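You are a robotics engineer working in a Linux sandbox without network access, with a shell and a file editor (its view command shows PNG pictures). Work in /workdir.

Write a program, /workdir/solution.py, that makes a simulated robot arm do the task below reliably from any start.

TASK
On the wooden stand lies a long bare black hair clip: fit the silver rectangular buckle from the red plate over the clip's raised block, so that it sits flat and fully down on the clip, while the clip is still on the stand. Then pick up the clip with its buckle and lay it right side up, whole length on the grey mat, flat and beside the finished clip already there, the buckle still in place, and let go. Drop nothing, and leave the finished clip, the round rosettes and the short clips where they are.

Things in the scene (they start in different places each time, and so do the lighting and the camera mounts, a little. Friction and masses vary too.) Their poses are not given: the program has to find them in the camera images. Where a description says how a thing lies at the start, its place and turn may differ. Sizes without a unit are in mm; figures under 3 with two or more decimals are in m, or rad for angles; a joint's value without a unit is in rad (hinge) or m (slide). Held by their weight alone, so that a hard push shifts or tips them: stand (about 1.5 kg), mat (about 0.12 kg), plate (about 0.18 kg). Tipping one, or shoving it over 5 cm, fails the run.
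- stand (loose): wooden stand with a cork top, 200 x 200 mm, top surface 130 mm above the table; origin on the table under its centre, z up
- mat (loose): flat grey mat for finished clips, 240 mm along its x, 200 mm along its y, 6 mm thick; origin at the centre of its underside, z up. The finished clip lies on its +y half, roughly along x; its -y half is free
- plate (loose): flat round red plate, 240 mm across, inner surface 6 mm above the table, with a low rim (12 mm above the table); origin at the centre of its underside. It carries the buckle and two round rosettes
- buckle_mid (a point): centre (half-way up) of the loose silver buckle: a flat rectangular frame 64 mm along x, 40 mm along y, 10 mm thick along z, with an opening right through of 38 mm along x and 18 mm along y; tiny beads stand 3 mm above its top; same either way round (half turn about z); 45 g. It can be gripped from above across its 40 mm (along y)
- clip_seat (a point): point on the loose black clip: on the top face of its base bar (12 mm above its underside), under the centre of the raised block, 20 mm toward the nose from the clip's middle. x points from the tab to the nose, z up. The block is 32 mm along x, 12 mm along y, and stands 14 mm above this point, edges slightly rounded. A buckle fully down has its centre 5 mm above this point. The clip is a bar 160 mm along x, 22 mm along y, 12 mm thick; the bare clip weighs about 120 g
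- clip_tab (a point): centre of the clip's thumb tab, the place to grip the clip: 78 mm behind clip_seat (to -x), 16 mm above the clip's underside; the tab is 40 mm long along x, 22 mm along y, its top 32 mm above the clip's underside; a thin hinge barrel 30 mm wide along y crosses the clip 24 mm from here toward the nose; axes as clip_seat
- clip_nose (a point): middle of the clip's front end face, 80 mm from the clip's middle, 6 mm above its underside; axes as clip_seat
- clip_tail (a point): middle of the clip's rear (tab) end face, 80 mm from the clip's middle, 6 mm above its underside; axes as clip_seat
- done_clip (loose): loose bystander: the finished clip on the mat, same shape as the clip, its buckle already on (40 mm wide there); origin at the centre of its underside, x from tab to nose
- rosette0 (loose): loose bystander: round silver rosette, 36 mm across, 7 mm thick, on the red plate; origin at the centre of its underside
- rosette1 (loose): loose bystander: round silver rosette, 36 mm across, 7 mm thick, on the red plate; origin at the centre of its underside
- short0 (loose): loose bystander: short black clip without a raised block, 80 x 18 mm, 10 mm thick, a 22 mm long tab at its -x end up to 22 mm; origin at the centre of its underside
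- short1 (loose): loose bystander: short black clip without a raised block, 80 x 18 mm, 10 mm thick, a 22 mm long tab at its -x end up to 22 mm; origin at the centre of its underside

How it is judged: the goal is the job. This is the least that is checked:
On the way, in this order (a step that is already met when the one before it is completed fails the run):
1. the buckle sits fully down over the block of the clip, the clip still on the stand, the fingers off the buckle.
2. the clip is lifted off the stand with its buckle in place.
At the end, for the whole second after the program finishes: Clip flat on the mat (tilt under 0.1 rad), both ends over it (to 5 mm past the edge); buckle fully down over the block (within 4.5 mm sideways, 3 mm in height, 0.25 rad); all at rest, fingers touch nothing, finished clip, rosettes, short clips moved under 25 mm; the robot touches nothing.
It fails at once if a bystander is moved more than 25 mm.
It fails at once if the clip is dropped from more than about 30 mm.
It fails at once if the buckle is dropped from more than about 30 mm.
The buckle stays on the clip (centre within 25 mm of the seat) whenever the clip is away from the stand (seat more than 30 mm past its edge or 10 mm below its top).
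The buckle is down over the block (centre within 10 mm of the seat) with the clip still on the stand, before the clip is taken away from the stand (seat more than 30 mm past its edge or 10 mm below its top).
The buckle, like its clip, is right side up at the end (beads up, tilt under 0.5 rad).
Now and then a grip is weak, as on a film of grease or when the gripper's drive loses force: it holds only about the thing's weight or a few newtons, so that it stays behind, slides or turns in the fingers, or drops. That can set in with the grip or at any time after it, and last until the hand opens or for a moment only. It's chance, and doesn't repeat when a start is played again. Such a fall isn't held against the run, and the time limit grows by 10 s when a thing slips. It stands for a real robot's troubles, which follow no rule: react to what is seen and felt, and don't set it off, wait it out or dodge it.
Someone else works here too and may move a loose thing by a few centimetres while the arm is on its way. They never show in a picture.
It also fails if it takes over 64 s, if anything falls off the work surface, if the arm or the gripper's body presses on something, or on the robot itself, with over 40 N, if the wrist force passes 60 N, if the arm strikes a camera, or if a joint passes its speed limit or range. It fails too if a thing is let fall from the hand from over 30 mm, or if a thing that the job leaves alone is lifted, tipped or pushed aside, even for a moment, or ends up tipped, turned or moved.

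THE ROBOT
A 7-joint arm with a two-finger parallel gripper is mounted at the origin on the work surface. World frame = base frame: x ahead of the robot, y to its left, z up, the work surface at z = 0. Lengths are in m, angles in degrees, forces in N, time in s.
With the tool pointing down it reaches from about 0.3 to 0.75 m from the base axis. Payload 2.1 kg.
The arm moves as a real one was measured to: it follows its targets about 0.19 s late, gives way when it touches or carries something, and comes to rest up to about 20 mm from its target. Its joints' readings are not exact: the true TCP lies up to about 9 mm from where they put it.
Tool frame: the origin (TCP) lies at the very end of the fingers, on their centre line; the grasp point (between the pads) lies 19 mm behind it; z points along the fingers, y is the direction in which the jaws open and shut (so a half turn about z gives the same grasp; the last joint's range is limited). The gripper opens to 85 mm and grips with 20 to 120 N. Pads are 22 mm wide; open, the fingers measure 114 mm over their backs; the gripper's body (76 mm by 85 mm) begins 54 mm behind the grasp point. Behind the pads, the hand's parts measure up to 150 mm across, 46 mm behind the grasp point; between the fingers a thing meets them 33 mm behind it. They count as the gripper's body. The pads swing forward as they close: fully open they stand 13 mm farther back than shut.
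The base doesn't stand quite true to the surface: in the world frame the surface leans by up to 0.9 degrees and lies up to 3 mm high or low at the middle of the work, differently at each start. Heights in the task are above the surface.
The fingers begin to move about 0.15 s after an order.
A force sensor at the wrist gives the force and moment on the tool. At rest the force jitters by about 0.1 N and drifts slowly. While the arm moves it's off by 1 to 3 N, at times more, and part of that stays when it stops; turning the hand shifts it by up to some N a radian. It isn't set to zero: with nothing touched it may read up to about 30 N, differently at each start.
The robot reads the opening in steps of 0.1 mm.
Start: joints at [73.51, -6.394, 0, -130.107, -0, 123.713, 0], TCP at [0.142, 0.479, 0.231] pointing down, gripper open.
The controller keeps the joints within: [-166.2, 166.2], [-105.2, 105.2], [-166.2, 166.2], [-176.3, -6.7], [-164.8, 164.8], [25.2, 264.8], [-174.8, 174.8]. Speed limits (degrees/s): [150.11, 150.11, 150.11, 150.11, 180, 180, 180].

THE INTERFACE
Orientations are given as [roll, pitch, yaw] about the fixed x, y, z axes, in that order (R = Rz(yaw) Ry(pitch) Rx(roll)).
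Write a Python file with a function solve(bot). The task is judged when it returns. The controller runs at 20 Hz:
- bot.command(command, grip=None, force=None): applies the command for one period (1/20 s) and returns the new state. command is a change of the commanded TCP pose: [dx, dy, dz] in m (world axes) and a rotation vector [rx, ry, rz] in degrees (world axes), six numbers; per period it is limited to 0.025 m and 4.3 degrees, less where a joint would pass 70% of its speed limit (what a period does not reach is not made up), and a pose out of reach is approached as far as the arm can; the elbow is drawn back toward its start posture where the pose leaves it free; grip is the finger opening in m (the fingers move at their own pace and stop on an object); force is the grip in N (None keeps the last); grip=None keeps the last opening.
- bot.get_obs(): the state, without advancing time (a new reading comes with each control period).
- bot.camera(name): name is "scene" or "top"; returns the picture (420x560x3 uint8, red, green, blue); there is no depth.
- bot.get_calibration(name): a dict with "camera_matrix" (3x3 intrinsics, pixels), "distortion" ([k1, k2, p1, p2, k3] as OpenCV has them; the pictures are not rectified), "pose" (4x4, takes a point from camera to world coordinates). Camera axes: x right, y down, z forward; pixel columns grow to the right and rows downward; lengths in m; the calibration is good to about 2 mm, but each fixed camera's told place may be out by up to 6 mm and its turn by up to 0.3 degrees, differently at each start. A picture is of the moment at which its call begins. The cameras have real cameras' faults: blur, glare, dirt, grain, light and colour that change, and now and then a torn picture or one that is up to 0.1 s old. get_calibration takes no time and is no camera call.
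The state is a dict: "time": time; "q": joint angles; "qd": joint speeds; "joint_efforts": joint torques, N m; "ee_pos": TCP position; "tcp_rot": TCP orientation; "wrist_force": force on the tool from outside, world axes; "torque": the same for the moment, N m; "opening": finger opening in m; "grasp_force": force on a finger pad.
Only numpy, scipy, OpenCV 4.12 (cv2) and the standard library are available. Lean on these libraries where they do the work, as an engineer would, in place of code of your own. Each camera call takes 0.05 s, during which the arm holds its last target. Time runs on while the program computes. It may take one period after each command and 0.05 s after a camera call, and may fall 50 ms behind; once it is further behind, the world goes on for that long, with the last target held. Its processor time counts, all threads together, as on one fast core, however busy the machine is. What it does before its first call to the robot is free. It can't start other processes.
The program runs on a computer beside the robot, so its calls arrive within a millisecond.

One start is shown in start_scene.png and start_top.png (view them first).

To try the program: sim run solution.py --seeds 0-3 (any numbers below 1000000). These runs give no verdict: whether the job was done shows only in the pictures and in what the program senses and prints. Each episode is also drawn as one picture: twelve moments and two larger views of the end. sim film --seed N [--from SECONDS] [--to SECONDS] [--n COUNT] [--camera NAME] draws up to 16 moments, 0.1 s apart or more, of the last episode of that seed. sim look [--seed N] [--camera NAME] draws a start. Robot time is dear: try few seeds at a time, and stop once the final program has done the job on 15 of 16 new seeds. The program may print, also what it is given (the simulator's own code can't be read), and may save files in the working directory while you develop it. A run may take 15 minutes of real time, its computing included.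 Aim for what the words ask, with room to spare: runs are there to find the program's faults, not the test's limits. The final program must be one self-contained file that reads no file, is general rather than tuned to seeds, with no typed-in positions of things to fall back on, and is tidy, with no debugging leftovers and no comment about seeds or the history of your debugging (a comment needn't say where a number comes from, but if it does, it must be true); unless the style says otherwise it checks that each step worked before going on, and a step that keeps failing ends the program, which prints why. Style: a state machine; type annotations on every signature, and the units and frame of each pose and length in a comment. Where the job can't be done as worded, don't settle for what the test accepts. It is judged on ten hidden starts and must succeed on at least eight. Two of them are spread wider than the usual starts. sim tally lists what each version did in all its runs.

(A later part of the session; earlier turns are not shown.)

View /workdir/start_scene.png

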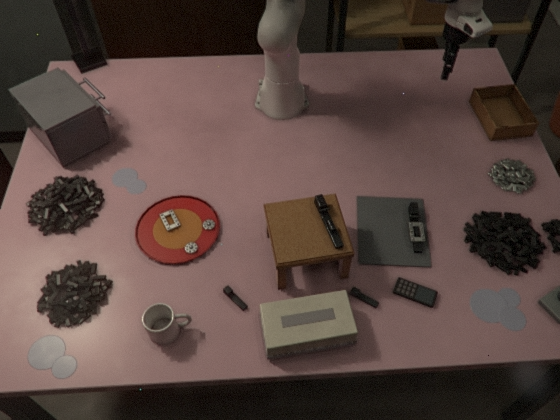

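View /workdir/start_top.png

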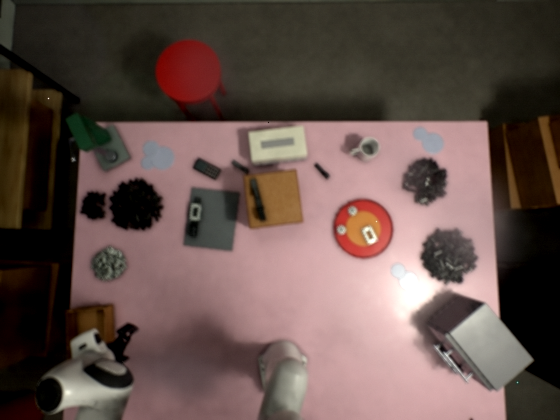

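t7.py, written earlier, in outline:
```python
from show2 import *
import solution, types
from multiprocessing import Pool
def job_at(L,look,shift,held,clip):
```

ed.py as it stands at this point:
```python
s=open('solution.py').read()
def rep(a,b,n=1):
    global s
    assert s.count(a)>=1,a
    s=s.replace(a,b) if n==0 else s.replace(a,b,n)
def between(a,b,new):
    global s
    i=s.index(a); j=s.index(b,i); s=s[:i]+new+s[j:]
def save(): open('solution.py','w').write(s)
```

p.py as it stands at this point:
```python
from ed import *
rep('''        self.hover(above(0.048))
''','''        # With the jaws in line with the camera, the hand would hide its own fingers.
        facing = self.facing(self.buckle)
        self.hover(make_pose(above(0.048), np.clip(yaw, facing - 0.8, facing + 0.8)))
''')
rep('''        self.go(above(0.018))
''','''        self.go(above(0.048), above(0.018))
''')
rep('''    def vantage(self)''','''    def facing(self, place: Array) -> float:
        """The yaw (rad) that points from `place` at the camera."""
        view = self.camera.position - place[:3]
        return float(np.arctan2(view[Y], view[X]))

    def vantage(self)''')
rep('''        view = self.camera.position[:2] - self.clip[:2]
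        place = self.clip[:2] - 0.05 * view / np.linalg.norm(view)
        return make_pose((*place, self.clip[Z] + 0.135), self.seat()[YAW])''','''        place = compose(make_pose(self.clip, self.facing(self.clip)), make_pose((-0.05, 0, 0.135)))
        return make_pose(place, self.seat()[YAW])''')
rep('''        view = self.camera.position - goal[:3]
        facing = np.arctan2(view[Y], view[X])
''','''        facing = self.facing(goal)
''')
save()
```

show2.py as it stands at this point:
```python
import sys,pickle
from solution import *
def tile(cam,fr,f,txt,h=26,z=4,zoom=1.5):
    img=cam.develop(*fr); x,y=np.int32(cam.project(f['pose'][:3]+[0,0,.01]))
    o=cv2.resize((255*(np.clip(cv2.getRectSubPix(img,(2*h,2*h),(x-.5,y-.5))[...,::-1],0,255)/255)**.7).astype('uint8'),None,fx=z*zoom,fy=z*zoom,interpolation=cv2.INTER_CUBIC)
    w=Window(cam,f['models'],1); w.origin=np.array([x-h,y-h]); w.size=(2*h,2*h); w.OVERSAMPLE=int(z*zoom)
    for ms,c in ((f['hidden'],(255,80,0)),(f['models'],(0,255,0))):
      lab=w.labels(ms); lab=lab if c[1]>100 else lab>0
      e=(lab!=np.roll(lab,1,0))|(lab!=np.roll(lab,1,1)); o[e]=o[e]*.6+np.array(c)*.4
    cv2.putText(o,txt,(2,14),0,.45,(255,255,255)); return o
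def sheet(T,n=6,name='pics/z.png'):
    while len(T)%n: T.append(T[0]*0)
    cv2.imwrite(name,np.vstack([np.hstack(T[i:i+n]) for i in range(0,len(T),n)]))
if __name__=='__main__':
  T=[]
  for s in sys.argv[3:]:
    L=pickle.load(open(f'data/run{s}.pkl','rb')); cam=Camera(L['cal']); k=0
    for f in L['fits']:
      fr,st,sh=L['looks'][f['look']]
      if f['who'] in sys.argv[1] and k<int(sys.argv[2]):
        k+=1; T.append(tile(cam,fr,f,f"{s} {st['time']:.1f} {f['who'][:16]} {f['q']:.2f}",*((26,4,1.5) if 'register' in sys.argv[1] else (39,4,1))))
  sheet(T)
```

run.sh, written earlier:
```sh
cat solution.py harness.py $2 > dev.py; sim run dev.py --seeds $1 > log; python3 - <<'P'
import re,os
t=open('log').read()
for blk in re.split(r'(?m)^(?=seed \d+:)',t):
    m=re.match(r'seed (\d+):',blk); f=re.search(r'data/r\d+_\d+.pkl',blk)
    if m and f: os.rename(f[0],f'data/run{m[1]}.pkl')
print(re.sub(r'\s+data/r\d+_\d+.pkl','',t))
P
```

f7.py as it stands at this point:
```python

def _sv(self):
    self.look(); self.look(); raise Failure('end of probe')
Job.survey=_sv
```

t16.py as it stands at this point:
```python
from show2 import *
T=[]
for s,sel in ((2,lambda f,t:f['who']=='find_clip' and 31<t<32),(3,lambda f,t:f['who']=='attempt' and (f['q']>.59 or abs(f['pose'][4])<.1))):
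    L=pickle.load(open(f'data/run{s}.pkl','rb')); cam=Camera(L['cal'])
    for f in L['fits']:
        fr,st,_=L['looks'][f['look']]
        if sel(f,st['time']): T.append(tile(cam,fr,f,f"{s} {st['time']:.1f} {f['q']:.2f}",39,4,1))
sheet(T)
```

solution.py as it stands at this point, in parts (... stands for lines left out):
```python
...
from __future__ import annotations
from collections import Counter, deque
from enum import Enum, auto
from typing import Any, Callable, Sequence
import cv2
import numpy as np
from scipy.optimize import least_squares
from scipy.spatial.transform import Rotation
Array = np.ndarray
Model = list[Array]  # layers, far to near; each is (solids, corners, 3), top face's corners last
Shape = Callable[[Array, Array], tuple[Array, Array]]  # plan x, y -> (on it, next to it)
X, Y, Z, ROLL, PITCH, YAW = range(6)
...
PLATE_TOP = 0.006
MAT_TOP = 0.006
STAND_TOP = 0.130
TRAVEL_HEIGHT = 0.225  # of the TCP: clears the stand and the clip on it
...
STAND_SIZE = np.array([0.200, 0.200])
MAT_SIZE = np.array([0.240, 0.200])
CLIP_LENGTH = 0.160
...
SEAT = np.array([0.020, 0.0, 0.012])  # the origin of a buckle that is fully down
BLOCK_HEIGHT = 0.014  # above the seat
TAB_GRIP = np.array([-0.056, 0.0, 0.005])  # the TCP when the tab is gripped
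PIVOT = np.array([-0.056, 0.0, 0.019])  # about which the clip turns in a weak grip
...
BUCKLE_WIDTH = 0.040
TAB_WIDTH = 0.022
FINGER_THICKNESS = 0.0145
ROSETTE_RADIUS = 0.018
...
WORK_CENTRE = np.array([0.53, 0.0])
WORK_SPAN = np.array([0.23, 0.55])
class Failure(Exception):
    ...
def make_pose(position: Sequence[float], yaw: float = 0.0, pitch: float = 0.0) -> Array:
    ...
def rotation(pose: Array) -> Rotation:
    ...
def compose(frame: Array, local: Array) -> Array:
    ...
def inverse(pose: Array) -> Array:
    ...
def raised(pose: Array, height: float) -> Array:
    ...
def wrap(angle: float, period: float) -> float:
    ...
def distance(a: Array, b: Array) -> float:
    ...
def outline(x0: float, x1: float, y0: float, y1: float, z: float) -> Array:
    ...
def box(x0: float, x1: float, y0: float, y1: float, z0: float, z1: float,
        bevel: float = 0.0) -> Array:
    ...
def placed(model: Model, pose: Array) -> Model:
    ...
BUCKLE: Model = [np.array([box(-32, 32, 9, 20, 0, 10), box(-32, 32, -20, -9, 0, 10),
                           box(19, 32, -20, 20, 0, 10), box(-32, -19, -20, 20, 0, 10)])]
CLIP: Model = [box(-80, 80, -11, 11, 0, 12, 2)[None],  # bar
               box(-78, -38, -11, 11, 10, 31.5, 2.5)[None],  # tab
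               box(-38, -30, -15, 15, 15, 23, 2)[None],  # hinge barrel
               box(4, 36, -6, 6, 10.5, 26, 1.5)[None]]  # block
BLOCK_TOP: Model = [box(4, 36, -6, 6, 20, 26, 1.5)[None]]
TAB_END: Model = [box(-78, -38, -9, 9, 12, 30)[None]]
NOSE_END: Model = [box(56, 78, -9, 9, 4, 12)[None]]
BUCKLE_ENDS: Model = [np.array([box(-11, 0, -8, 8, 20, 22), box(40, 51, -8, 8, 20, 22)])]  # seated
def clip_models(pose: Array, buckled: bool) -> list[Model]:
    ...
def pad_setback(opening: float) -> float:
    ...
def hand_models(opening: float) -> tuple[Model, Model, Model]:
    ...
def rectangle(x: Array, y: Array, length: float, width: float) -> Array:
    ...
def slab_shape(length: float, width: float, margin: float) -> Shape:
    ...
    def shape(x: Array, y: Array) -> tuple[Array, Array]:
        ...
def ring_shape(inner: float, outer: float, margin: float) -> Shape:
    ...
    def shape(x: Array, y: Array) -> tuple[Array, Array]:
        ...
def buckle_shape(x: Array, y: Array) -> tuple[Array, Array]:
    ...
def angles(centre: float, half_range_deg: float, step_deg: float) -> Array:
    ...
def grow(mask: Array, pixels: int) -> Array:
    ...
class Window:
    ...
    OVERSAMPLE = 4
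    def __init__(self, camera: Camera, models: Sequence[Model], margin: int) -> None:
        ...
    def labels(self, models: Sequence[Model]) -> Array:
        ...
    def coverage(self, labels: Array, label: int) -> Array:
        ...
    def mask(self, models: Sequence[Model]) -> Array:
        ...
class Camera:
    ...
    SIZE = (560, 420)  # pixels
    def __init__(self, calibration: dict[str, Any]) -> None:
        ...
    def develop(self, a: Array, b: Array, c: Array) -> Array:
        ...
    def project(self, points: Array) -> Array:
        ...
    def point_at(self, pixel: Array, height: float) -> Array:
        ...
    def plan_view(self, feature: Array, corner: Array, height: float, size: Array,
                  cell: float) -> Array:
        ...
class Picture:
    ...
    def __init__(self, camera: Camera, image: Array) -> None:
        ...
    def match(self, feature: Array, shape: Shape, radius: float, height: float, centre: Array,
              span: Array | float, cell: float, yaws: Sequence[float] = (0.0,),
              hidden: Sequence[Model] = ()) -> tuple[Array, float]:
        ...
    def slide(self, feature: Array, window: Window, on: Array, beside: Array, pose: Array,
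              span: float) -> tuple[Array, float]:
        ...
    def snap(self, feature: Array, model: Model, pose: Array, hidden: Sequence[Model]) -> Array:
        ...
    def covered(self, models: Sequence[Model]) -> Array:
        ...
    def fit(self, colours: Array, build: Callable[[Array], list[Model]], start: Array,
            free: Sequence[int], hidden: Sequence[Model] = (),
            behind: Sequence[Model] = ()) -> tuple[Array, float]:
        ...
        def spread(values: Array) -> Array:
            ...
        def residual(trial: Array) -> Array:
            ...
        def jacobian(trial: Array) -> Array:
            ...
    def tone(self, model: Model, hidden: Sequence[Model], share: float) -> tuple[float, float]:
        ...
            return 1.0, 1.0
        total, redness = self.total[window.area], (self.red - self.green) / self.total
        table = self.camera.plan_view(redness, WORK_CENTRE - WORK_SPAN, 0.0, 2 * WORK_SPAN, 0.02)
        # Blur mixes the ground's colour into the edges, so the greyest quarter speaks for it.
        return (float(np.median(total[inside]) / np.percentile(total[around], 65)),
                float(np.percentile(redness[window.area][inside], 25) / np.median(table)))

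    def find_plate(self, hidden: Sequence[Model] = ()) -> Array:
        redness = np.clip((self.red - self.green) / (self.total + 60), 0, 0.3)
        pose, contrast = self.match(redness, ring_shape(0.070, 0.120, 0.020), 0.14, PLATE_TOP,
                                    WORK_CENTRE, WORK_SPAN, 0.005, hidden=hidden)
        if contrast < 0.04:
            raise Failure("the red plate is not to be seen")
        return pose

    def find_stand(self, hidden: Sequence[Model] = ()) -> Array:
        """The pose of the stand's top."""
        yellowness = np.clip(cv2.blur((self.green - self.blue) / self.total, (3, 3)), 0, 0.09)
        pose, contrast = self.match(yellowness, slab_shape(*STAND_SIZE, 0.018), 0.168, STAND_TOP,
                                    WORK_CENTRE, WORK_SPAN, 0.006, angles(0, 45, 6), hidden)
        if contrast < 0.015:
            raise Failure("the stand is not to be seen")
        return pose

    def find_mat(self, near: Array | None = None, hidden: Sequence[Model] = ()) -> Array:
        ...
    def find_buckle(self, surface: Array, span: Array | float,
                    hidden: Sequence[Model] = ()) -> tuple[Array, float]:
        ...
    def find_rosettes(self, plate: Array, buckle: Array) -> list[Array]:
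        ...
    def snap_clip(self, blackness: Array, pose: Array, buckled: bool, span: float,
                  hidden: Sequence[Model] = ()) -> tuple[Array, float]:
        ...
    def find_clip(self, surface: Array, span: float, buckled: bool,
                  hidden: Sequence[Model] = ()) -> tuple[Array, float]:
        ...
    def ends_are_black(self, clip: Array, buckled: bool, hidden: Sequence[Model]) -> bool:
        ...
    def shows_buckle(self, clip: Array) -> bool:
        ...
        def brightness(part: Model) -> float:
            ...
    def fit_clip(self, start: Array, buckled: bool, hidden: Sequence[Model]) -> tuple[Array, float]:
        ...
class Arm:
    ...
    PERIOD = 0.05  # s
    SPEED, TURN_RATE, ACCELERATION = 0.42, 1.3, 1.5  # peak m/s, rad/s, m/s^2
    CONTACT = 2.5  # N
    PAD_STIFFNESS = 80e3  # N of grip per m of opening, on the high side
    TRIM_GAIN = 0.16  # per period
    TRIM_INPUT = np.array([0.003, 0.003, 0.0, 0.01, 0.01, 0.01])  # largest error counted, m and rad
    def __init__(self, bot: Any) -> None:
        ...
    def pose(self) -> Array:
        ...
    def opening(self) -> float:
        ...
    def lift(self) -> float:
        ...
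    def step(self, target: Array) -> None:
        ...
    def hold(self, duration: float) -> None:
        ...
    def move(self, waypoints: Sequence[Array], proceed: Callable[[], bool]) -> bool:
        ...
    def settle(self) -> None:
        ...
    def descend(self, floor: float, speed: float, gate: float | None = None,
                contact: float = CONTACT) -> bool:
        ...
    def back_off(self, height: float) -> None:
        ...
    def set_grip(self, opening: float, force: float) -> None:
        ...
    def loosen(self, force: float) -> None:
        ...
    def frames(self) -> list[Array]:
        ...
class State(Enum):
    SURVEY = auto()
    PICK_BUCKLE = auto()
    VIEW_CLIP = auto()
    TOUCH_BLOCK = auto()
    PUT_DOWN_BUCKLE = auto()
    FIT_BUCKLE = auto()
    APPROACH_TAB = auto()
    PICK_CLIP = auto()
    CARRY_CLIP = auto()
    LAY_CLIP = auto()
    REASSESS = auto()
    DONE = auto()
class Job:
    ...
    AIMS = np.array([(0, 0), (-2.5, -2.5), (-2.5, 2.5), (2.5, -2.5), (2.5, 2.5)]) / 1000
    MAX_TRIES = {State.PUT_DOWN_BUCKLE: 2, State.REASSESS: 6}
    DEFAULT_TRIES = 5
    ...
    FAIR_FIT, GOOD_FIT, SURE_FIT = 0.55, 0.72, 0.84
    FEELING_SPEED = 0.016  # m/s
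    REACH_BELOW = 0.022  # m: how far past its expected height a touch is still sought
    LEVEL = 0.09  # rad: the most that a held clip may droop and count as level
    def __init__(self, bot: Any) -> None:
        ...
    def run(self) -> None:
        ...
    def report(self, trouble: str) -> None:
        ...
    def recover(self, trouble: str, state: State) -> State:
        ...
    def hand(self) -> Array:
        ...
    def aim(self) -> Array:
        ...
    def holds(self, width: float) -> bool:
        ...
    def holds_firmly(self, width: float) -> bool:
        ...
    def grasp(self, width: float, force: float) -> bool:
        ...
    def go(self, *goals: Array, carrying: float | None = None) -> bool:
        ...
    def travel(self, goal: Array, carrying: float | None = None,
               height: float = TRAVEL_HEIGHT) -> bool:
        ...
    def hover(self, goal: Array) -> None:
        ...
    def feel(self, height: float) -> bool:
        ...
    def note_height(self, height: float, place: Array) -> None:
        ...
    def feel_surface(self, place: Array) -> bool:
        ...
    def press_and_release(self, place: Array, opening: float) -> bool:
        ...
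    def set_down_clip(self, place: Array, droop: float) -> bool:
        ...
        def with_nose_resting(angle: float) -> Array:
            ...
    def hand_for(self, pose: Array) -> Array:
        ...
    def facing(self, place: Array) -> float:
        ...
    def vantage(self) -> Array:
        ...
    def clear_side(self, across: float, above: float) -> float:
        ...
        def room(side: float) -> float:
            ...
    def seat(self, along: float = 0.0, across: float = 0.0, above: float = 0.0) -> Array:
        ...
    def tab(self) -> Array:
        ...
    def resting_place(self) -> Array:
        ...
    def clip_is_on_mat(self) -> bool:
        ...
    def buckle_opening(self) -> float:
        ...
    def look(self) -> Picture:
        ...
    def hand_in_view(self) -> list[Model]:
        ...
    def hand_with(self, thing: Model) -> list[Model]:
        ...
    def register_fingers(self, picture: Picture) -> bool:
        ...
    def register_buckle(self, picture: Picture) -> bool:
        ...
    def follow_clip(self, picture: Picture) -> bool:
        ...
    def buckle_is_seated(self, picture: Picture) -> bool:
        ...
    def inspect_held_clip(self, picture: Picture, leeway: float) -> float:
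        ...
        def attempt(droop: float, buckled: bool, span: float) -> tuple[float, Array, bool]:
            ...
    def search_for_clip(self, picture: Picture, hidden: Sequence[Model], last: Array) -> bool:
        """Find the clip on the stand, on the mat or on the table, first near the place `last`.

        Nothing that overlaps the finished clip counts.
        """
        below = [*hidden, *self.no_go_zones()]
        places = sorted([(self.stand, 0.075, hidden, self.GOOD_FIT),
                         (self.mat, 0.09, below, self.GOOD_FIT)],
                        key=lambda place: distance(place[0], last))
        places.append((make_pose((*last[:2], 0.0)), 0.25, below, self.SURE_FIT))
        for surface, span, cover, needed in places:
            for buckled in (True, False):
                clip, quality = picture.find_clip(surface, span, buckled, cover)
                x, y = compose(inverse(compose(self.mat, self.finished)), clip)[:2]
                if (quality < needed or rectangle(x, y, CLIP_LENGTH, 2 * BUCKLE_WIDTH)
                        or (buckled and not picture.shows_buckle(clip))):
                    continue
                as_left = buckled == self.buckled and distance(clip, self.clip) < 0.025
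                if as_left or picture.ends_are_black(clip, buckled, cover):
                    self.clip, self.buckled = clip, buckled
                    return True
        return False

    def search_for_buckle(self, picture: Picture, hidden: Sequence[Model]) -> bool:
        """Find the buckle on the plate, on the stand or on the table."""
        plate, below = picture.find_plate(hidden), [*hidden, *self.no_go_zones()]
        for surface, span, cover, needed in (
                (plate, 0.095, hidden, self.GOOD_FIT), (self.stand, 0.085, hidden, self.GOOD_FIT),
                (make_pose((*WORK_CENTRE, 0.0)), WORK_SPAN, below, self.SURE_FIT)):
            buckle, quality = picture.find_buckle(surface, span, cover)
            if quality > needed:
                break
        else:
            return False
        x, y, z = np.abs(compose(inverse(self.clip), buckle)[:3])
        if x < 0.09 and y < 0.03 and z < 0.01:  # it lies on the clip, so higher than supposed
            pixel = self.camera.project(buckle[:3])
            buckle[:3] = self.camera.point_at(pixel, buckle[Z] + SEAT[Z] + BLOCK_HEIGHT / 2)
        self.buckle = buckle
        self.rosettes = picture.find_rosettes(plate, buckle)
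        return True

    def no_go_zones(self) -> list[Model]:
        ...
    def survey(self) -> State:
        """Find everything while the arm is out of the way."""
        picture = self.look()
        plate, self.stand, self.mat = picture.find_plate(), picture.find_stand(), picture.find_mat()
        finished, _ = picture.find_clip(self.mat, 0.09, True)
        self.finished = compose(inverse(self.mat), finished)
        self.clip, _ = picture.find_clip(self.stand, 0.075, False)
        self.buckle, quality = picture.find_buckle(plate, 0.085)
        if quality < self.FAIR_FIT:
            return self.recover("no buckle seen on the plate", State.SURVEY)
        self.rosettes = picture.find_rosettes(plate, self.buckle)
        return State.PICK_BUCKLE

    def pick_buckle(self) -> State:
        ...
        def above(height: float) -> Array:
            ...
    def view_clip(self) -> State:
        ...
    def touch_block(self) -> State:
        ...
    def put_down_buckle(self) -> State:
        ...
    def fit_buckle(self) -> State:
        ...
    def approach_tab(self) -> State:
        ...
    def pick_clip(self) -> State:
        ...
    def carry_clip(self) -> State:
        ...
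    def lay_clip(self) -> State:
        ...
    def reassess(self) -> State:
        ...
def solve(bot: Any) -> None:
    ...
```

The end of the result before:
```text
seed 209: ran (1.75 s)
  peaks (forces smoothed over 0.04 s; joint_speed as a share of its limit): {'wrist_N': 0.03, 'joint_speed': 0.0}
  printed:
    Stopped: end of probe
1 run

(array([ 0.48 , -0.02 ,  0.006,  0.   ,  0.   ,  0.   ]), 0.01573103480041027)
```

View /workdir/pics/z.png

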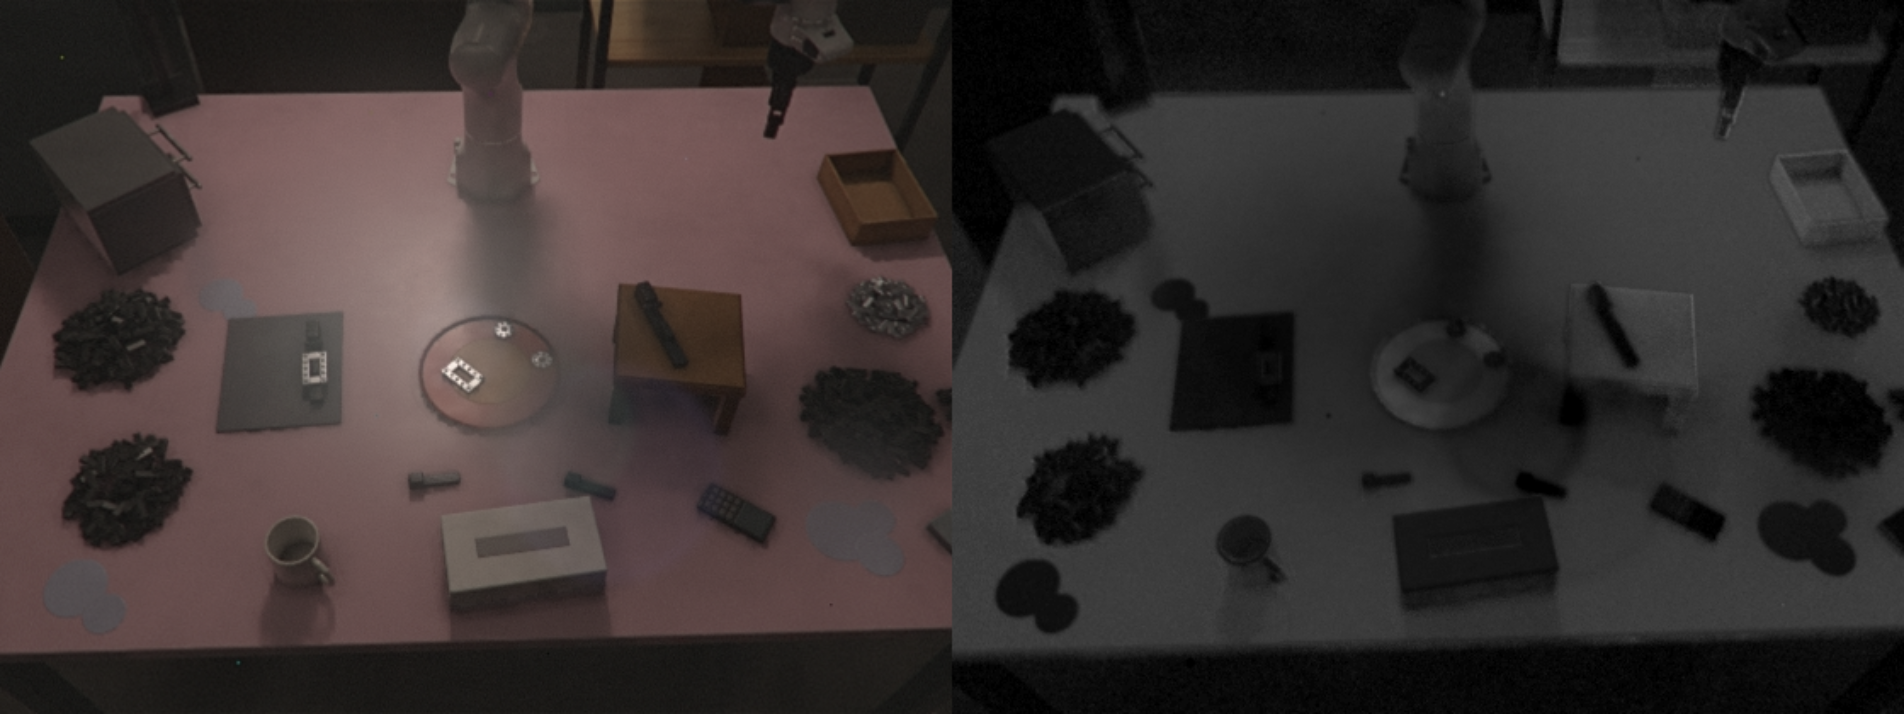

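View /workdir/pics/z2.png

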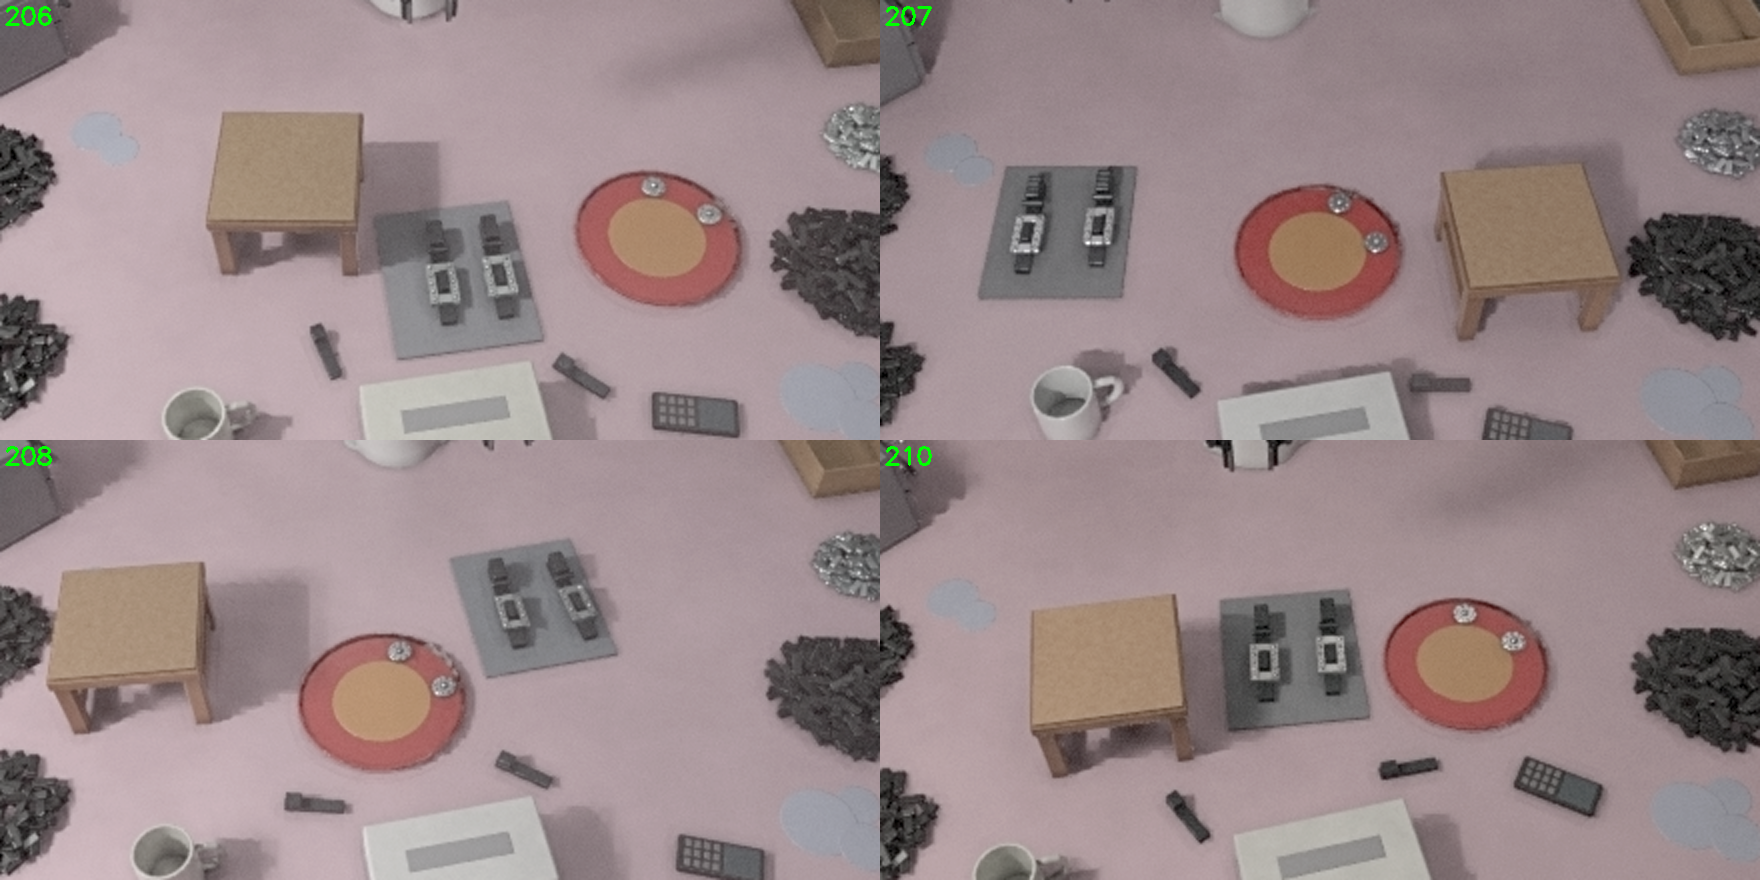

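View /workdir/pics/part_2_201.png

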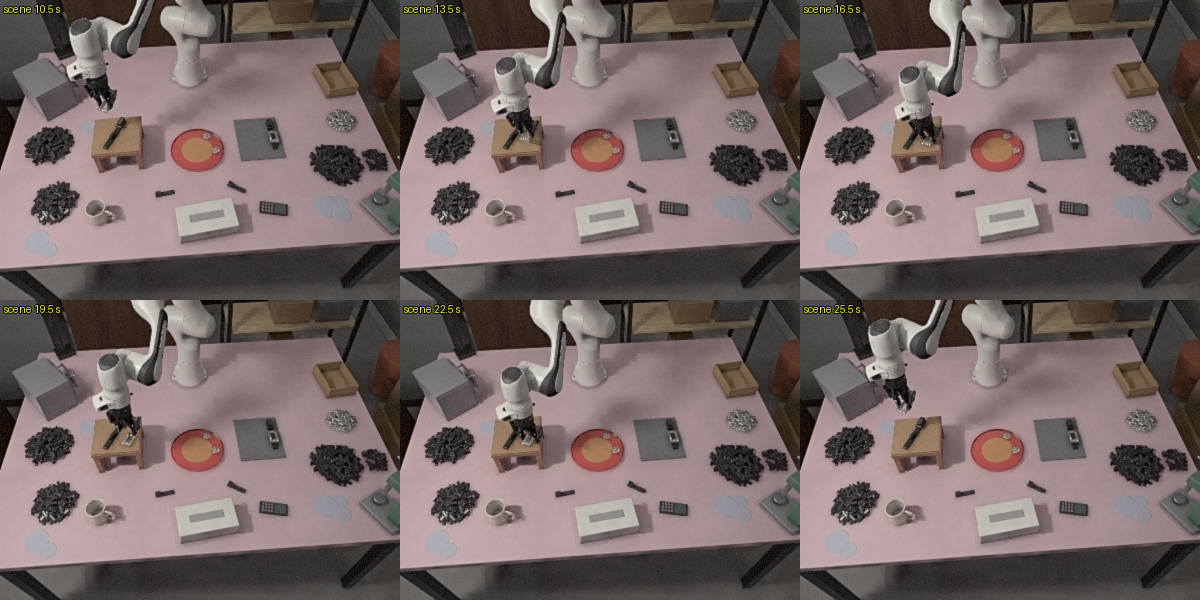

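```bash
cd /workdir && cat > f7.py <<'E'

def _sv(self):
    self.look(); raise Failure('end of probe')
Job.survey=_sv
E
bash run.sh 300-335 f7.py | tail -1; cat > t21.py <<'E'
from t7 import *
import glob,re
def one(s):
    L=pickle.load(open(f'data/run{s}.pkl','rb')); cam=Camera(L['cal']); j=Job.__new__(Job); j.camera=cam; j.arm=types.SimpleNamespace(frames=lambda:L['looks'][0][0]); p=j.look()
    log=[];m=p.match;p.match=lambda *a,**k:(r:=m(*a,**k),log.append(r))[0]
    def t(f):
        try: f()
        except Failure: pass
        return log[-1]
    (pl,a),(st,b),(mat,c)=t(p.find_plate),t(p.find_stand),t(p.find_mat)
    fin,q1=p.find_clip(mat,.09,True); cl,q2=p.find_clip(st,.075,False); bu,q3=p.find_buckle(pl,.085); ro=p.find_rosettes(pl,bu)
    img=cam.develop(*L['looks'][0][0]); med=np.median(img[120:330,100:460]); o=np.ascontiguousarray((img[...,::-1]).clip(0,255).astype('uint8'))
    for ms,col in (([placed([box(-100,100,-100,100,-1,0)[None]],st),placed([box(-120,120,-100,100,-1,0)[None]],mat)],(255,0,0)),(clip_models(fin,True)+clip_models(cl,False)+[placed(BUCKLE,bu)],(0,255,0))):
        k=p.covered(ms); o[k&~(cv2.erode(k.astype('uint8'),np.ones((3,3)))>0)]=col
    for r in ro+[pl]: cv2.circle(o,tuple(np.int32(cam.project(r[:3]))),2,(0,255,255),-1)
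    o=o[130:290,100:470].copy(); cv2.putText(o,str(s),(2,12),0,.45,(255,255,255))
    return f"{s} med {med:.0f} plate {a:.3f} stand {b:.3f} mat {c:.2f} fin {q1:.2f} y {compose(inverse(mat),fin)[1]*1e3:.0f} clip {q2:.2f} yaw {np.degrees(cl[5]):.0f} buckle {q3:.2f}",o
S=[int(a) for a in sys.argv[1:]] or [209,*range(300,336),12,15,16]
R=Pool(4).map(one,S)
for r,_ in R: print(r)
sheet([o for _,o in R],5)
E
OMP_NUM_THREADS=1 python3 t21.py
```

View /workdir/pics/z.png

```text

209 med 85 plate 0.016 stand 0.046 mat 0.78 fin 0.86 y 56 clip 0.97 yaw 16 buckle 0.87
300 med 88 plate 0.158 stand 0.041 mat 0.73 fin 0.90 y 67 clip 0.98 yaw -2 buckle 0.96
301 med 98 plate 0.183 stand 0.043 mat 0.86 fin 0.81 y 60 clip 0.98 yaw 49 buckle 0.99
302 med 91 plate 0.180 stand 0.051 mat 0.84 fin 0.85 y 59 clip 0.96 yaw 14 buckle 0.96
303 med 122 plate 0.164 stand 0.041 mat 0.70 fin 0.88 y 59 clip 0.97 yaw -27 buckle 0.98
304 med 92 plate 0.119 stand 0.053 mat 0.86 fin 0.86 y 63 clip 0.96 yaw 18 buckle 0.97
305 med 114 plate 0.163 stand 0.064 mat 0.82 fin 0.91 y 59 clip 0.96 yaw -7 buckle 0.98
306 med 103 plate 0.163 stand 0.056 mat 0.80 fin 0.85 y 64 clip 0.97 yaw -7 buckle 0.97
307 med 107 plate 0.162 stand 0.051 mat 0.72 fin 0.87 y 64 clip 0.97 yaw 12 buckle 0.97
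308 med 90 plate 0.148 stand 0.062 mat 0.90 fin 0.80 y 59 clip 0.97 yaw -34 buckle 0.98
309 med 99 plate 0.171 stand 0.067 mat 0.84 fin 0.86 y 59 clip 0.93 yaw -24 buckle 0.97
310 med 97 plate 0.179 stand 0.051 mat 0.85 fin 0.89 y 58 clip 0.94 yaw -36 buckle 0.97
311 med 109 plate 0.164 stand 0.037 mat 0.85 fin 0.85 y 66 clip 0.96 yaw -38 buckle 0.97
312 med 85 plate 0.161 stand 0.034 mat 0.83 fin 0.87 y 61 clip 0.94 yaw -27 buckle 0.97
313 med 114 plate 0.187 stand 0.068 mat 0.78 fin 0.90 y 56 clip 0.96 yaw -21 buckle 0.98
314 med 171 plate 0.180 stand 0.049 mat 0.90 fin 0.84 y 63 clip 0.95 yaw 5 buckle 0.97
315 med 90 plate 0.158 stand 0.035 mat 0.84 fin 0.89 y 65 clip 0.96 yaw 34 buckle 0.97
316 med 91 plate 0.161 stand 0.061 mat 0.84 fin 0.82 y 65 clip 0.96 yaw -4 buckle 0.98
317 med 145 plate 0.177 stand 0.057 mat 0.84 fin 0.80 y 65 clip 0.97 yaw 9 buckle 0.97
318 med 98 plate 0.166 stand 0.061 mat 0.90 fin 0.90 y 60 clip 0.97 yaw 20 buckle 0.97
319 med 118 plate 0.148 stand 0.066 mat 0.84 fin 0.84 y 62 clip 0.93 yaw -34 buckle 0.96
320 med 112 plate 0.152 stand 0.051 mat 0.83 fin 0.84 y 66 clip 0.97 yaw -26 buckle 0.98
321 med 103 plate 0.171 stand 0.058 mat 0.74 fin 0.88 y 65 clip 0.92 yaw -27 buckle 0.98
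322 med 89 plate 0.142 stand 0.061 mat 0.87 fin 0.81 y 57 clip 0.97 yaw -4 buckle 0.97
323 med 128 plate 0.185 stand 0.058 mat 0.80 fin 0.91 y 58 clip 0.93 yaw -34 buckle 0.98
324 med 88 plate 0.149 stand 0.034 mat 0.76 fin 0.88 y 58 clip 0.97 yaw 19 buckle 0.98
325 med 93 plate 0.155 stand 0.050 mat 0.84 fin 0.86 y 57 clip 0.97 yaw 24 buckle 0.97
326 med 89 plate 0.116 stand 0.059 mat 0.89 fin 0.87 y 57 clip 0.94 yaw 34 buckle 0.98
327 med 116 plate 0.134 stand 0.067 mat 0.84 fin 0.85 y 67 clip 0.97 yaw 4 buckle 0.98
328 med 90 plate 0.135 stand 0.038 mat 0.83 fin 0.90 y 63 clip 0.96 yaw 45 buckle 0.97
329 med 109 plate 0.158 stand 0.047 mat 0.77 fin 0.90 y 61 clip 0.98 yaw -1 buckle 0.98
330 med 88 plate 0.167 stand 0.045 mat 0.80 fin 0.89 y 59 clip 0.98 yaw -16 buckle 0.98
331 med 113 plate 0.153 stand 0.048 mat 0.81 fin 0.90 y 63 clip 0.97 yaw -35 buckle 0.98
332 med 109 plate 0.143 stand 0.059 mat 0.71 fin 0.88 y 61 clip 0.96 yaw -22 buckle 0.98
333 med 104 plate 0.166 stand 0.067 mat 0.83 fin 0.81 y 66 clip 0.96 yaw 44 buckle 0.98
334 med 162 plate 0.180 stand 0.043 mat 0.79 fin 0.84 y 61 clip 0.96 yaw -31 buckle 0.98
335 med 107 plate 0.135 stand 0.054 mat 0.79 fin 0.86 y 57 clip 0.96 yaw -24 buckle 0.98
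12 med 111 plate 0.104 stand 0.056 mat 0.87 fin 0.88 y 62 clip 0.97 yaw -8 buckle 0.97
15 med 90 plate 0.095 stand 0.064 mat 0.89 fin 0.78 y 62 clip 0.97 yaw -18 buckle 0.96
16 med 94 plate 0.117 stand 0.049 mat 0.68 fin 0.85 y 57 clip 0.96 yaw 12 buckle 0.97
```

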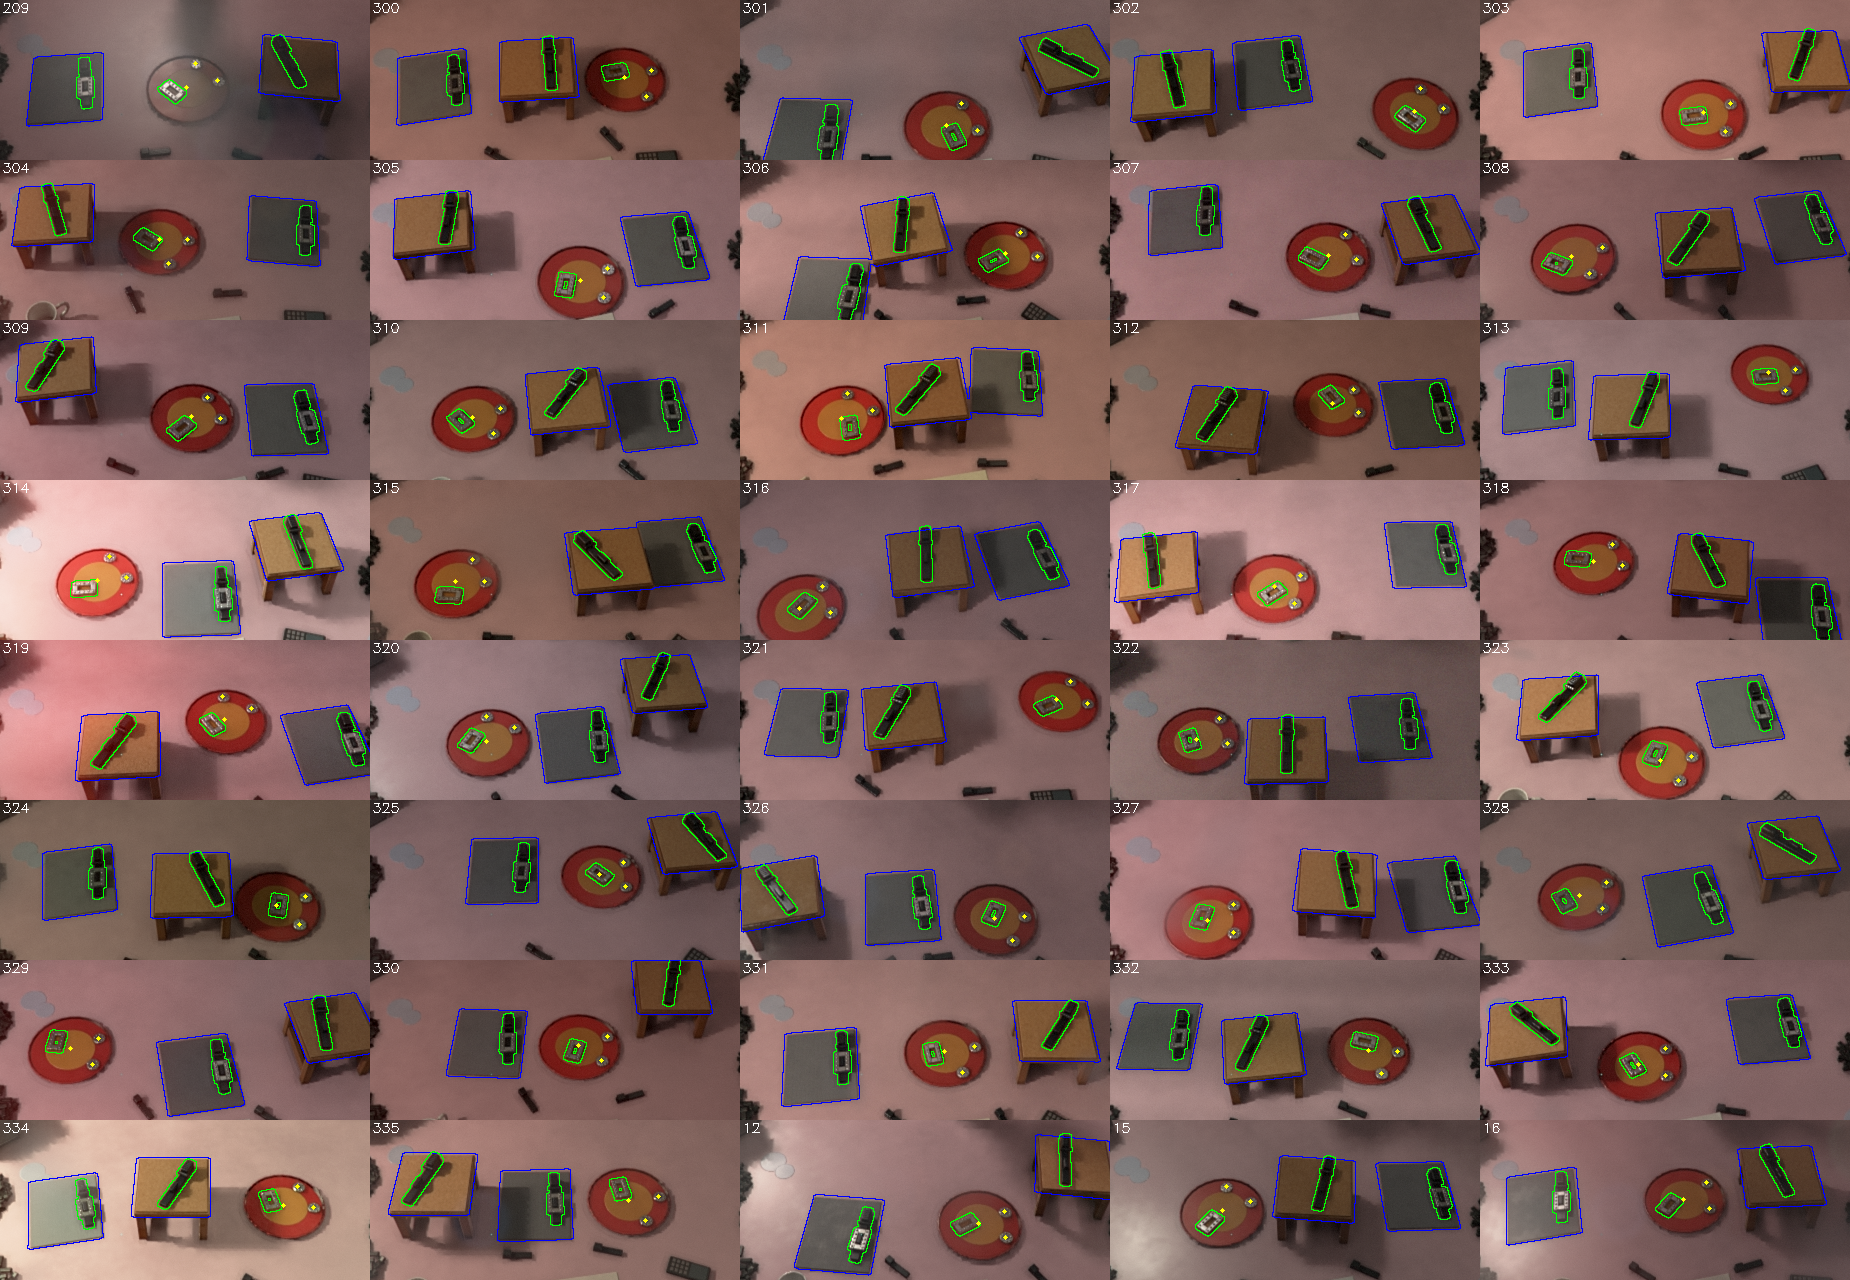

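```bash
cd /workdir && cat > p.py <<'E'
from ed import *
between('''    def find_plate(''','''    def find_stand(''','''    def find_plate(self, hidden: Sequence[Model]) -> Array:
        """The pose of the plate's floor. Glare can leave it barely redder than the table."""
        redness = np.clip((self.red - self.green) / (self.total + 60), 0, 0.3)
        return self.match(redness, ring_shape(0.070, 0.120, 0.020), 0.14, PLATE_TOP,
                          WORK_CENTRE, WORK_SPAN, 0.005, hidden=hidden)[0]

''')
rep('''        plate, below = picture.find_plate(hidden), [*hidden, *self.no_go_zones()]
''','''        below = [*hidden, *self.no_go_zones()]
        plate = picture.find_plate(below)
''')
rep('''        plate, self.stand, self.mat = picture.find_plate(), picture.find_stand(), picture.find_mat()
''','''        self.stand, self.mat = picture.find_stand(), picture.find_mat()
''')
rep('''        self.buckle, quality = picture.find_buckle(plate, 0.085)
''','''        plate = picture.find_plate(self.no_go_zones())
        self.buckle, quality = picture.find_buckle(plate, 0.085)
''')
save()
E
python3 p.py; cat > t22.py <<'E'
from t7 import *
def one(s):
    L=pickle.load(open(f'data/run{s}.pkl','rb')); cam=Camera(L['cal']); j=Job.__new__(Job); j.camera=cam; j.arm=types.SimpleNamespace(frames=lambda:L['looks'][0][0])
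    r=j.survey(); p=j.look(); a=p.find_plate([]); b=p.find_plate(j.no_go_zones())
    log=[];m=p.match;p.match=lambda *a,**k:(r:=m(*a,**k),log.append(r[1]))[0]
    p.find_plate(j.no_go_zones()); p.find_plate(j.no_go_zones()+[placed([box(-130,130,-130,130,0,1)[None]],b)])
    return s,r.name[:4],round(distance(a,b)*1e3),np.round(log,3).tolist()
print(Pool(4).map(one,[209,*range(300,336),*range(19)]))
E
OMP_NUM_THREADS=1 python3 t22.py; cat > f6.py <<'E'

def _stop(self): raise Failure('end of probe')
Job.put_down_buckle=_stop; Job.fit_buckle=_stop
E
bash run.sh 201 f6.py; python3 show2.py register_buckle 3 201 9 4
```

View /workdir/pics/z.png

```text
[(209, 'PICK', 0, [0.016, 0.012]), (300, 'PICK', 0, [0.158, 0.014]), (301, 'PICK', 0, [0.183, 0.013]), (302, 'PICK', 0, [0.18, 0.018]), (303, 'PICK', 0, [0.164, 0.015]), (304, 'PICK', 0, [0.119, 0.016]), (305, 'PICK', 0, [0.163, 0.013]), (306, 'PICK', 0, [0.163, 0.015]), (307, 'PICK', 0, [0.162, 0.013]), (308, 'PICK', 0, [0.148, 0.02]), (309, 'PICK', 0, [0.171, 0.018]), (310, 'PICK', 0, [0.179, 0.013]), (311, 'PICK', 0, [0.165, 0.015]), (312, 'PICK', 0, [0.161, 0.015]), (313, 'PICK', 0, [0.187, 0.016]), (314, 'PICK', 0, [0.18, 0.029]), (315, 'PICK', 0, [0.158, 0.022]), (316, 'PICK', 0, [0.161, 0.017]), (317, 'PICK', 0, [0.177, 0.023]), (318, 'PICK', 0, [0.166, 0.012]), (319, 'PICK', 0, [0.148, 0.024]), (320, 'PICK', 0, [0.152, 0.013]), (321, 'PICK', 0, [0.171, 0.016]), (322, 'PICK', 0, [0.142, 0.013]), (323, 'PICK', 0, [0.185, 0.016]), (324, 'PICK', 0, [0.154, 0.013]), (325, 'PICK', 0, [0.155, 0.014]), (326, 'PICK', 0, [0.116, 0.017]), (327, 'PICK', 0, [0.134, 0.014]), (328, 'PICK', 0, [0.135, 0.015]), (329, 'PICK', 0, [0.158, 0.022]), (330, 'PICK', 0, [0.167, 0.012]), (331, 'PICK', 0, [0.153, 0.017]), (332, 'PICK', 0, [0.143, 0.013]), (333, 'PICK', 0, [0.166, 0.016]), (334, 'PICK', 0, [0.18, 0.015]), (335, 'PICK', 0, [0.135, 0.013]), (0, 'PICK', 0, [0.175, 0.013]), (1, 'PICK', 0, [0.146, 0.01]), (2, 'PICK', 0, [0.141,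 0.021]), (3, 'PICK', 0, [0.167, 0.025]), (4, 'PICK', 0, [0.159, 0.014]), (5, 'PICK', 0, [0.156, 0.013]), (6, 'PICK', 0, [0.165, 0.013]), (7, 'PICK', 0, [0.162, 0.017]), (8, 'PICK', 0, [0.175, 0.014]), (9, 'PICK', 0, [0.159, 0.015]), (10, 'PICK', 0, [0.166, 0.013]), (11, 'PICK', 0, [0.168, 0.017]), (12, 'PICK', 0, [0.104, 0.016]), (13, 'PICK', 0, [0.178, 0.014]), (14, 'PICK', 0, [0.172, 0.013]), (15, 'PICK', 0, [0.095, 0.017]), (16, 'PICK', 0, [0.117, 0.01]), (17, 'PICK', 0, [0.182, 0.019]), (18, 'PICK', 0, [0.13, 0.016])]
seed 201: ran (13.1 s, 0.2 s of it while the program computed)
  peaks (forces smoothed over 0.04 s; joint_speed as a share of its limit): {'wrist_N': 8.29, 'joint_speed': 0.41}
  printed:
    11.7 s: the held buckle doesn't look right
    Stopped: end of probe
    survey@0.0 pick_buckle@0.1 view_clip@7.7 touch_block@10.2
seed 201 drawn, picture: /workdir/pics/film_100_201.png
1 run
```

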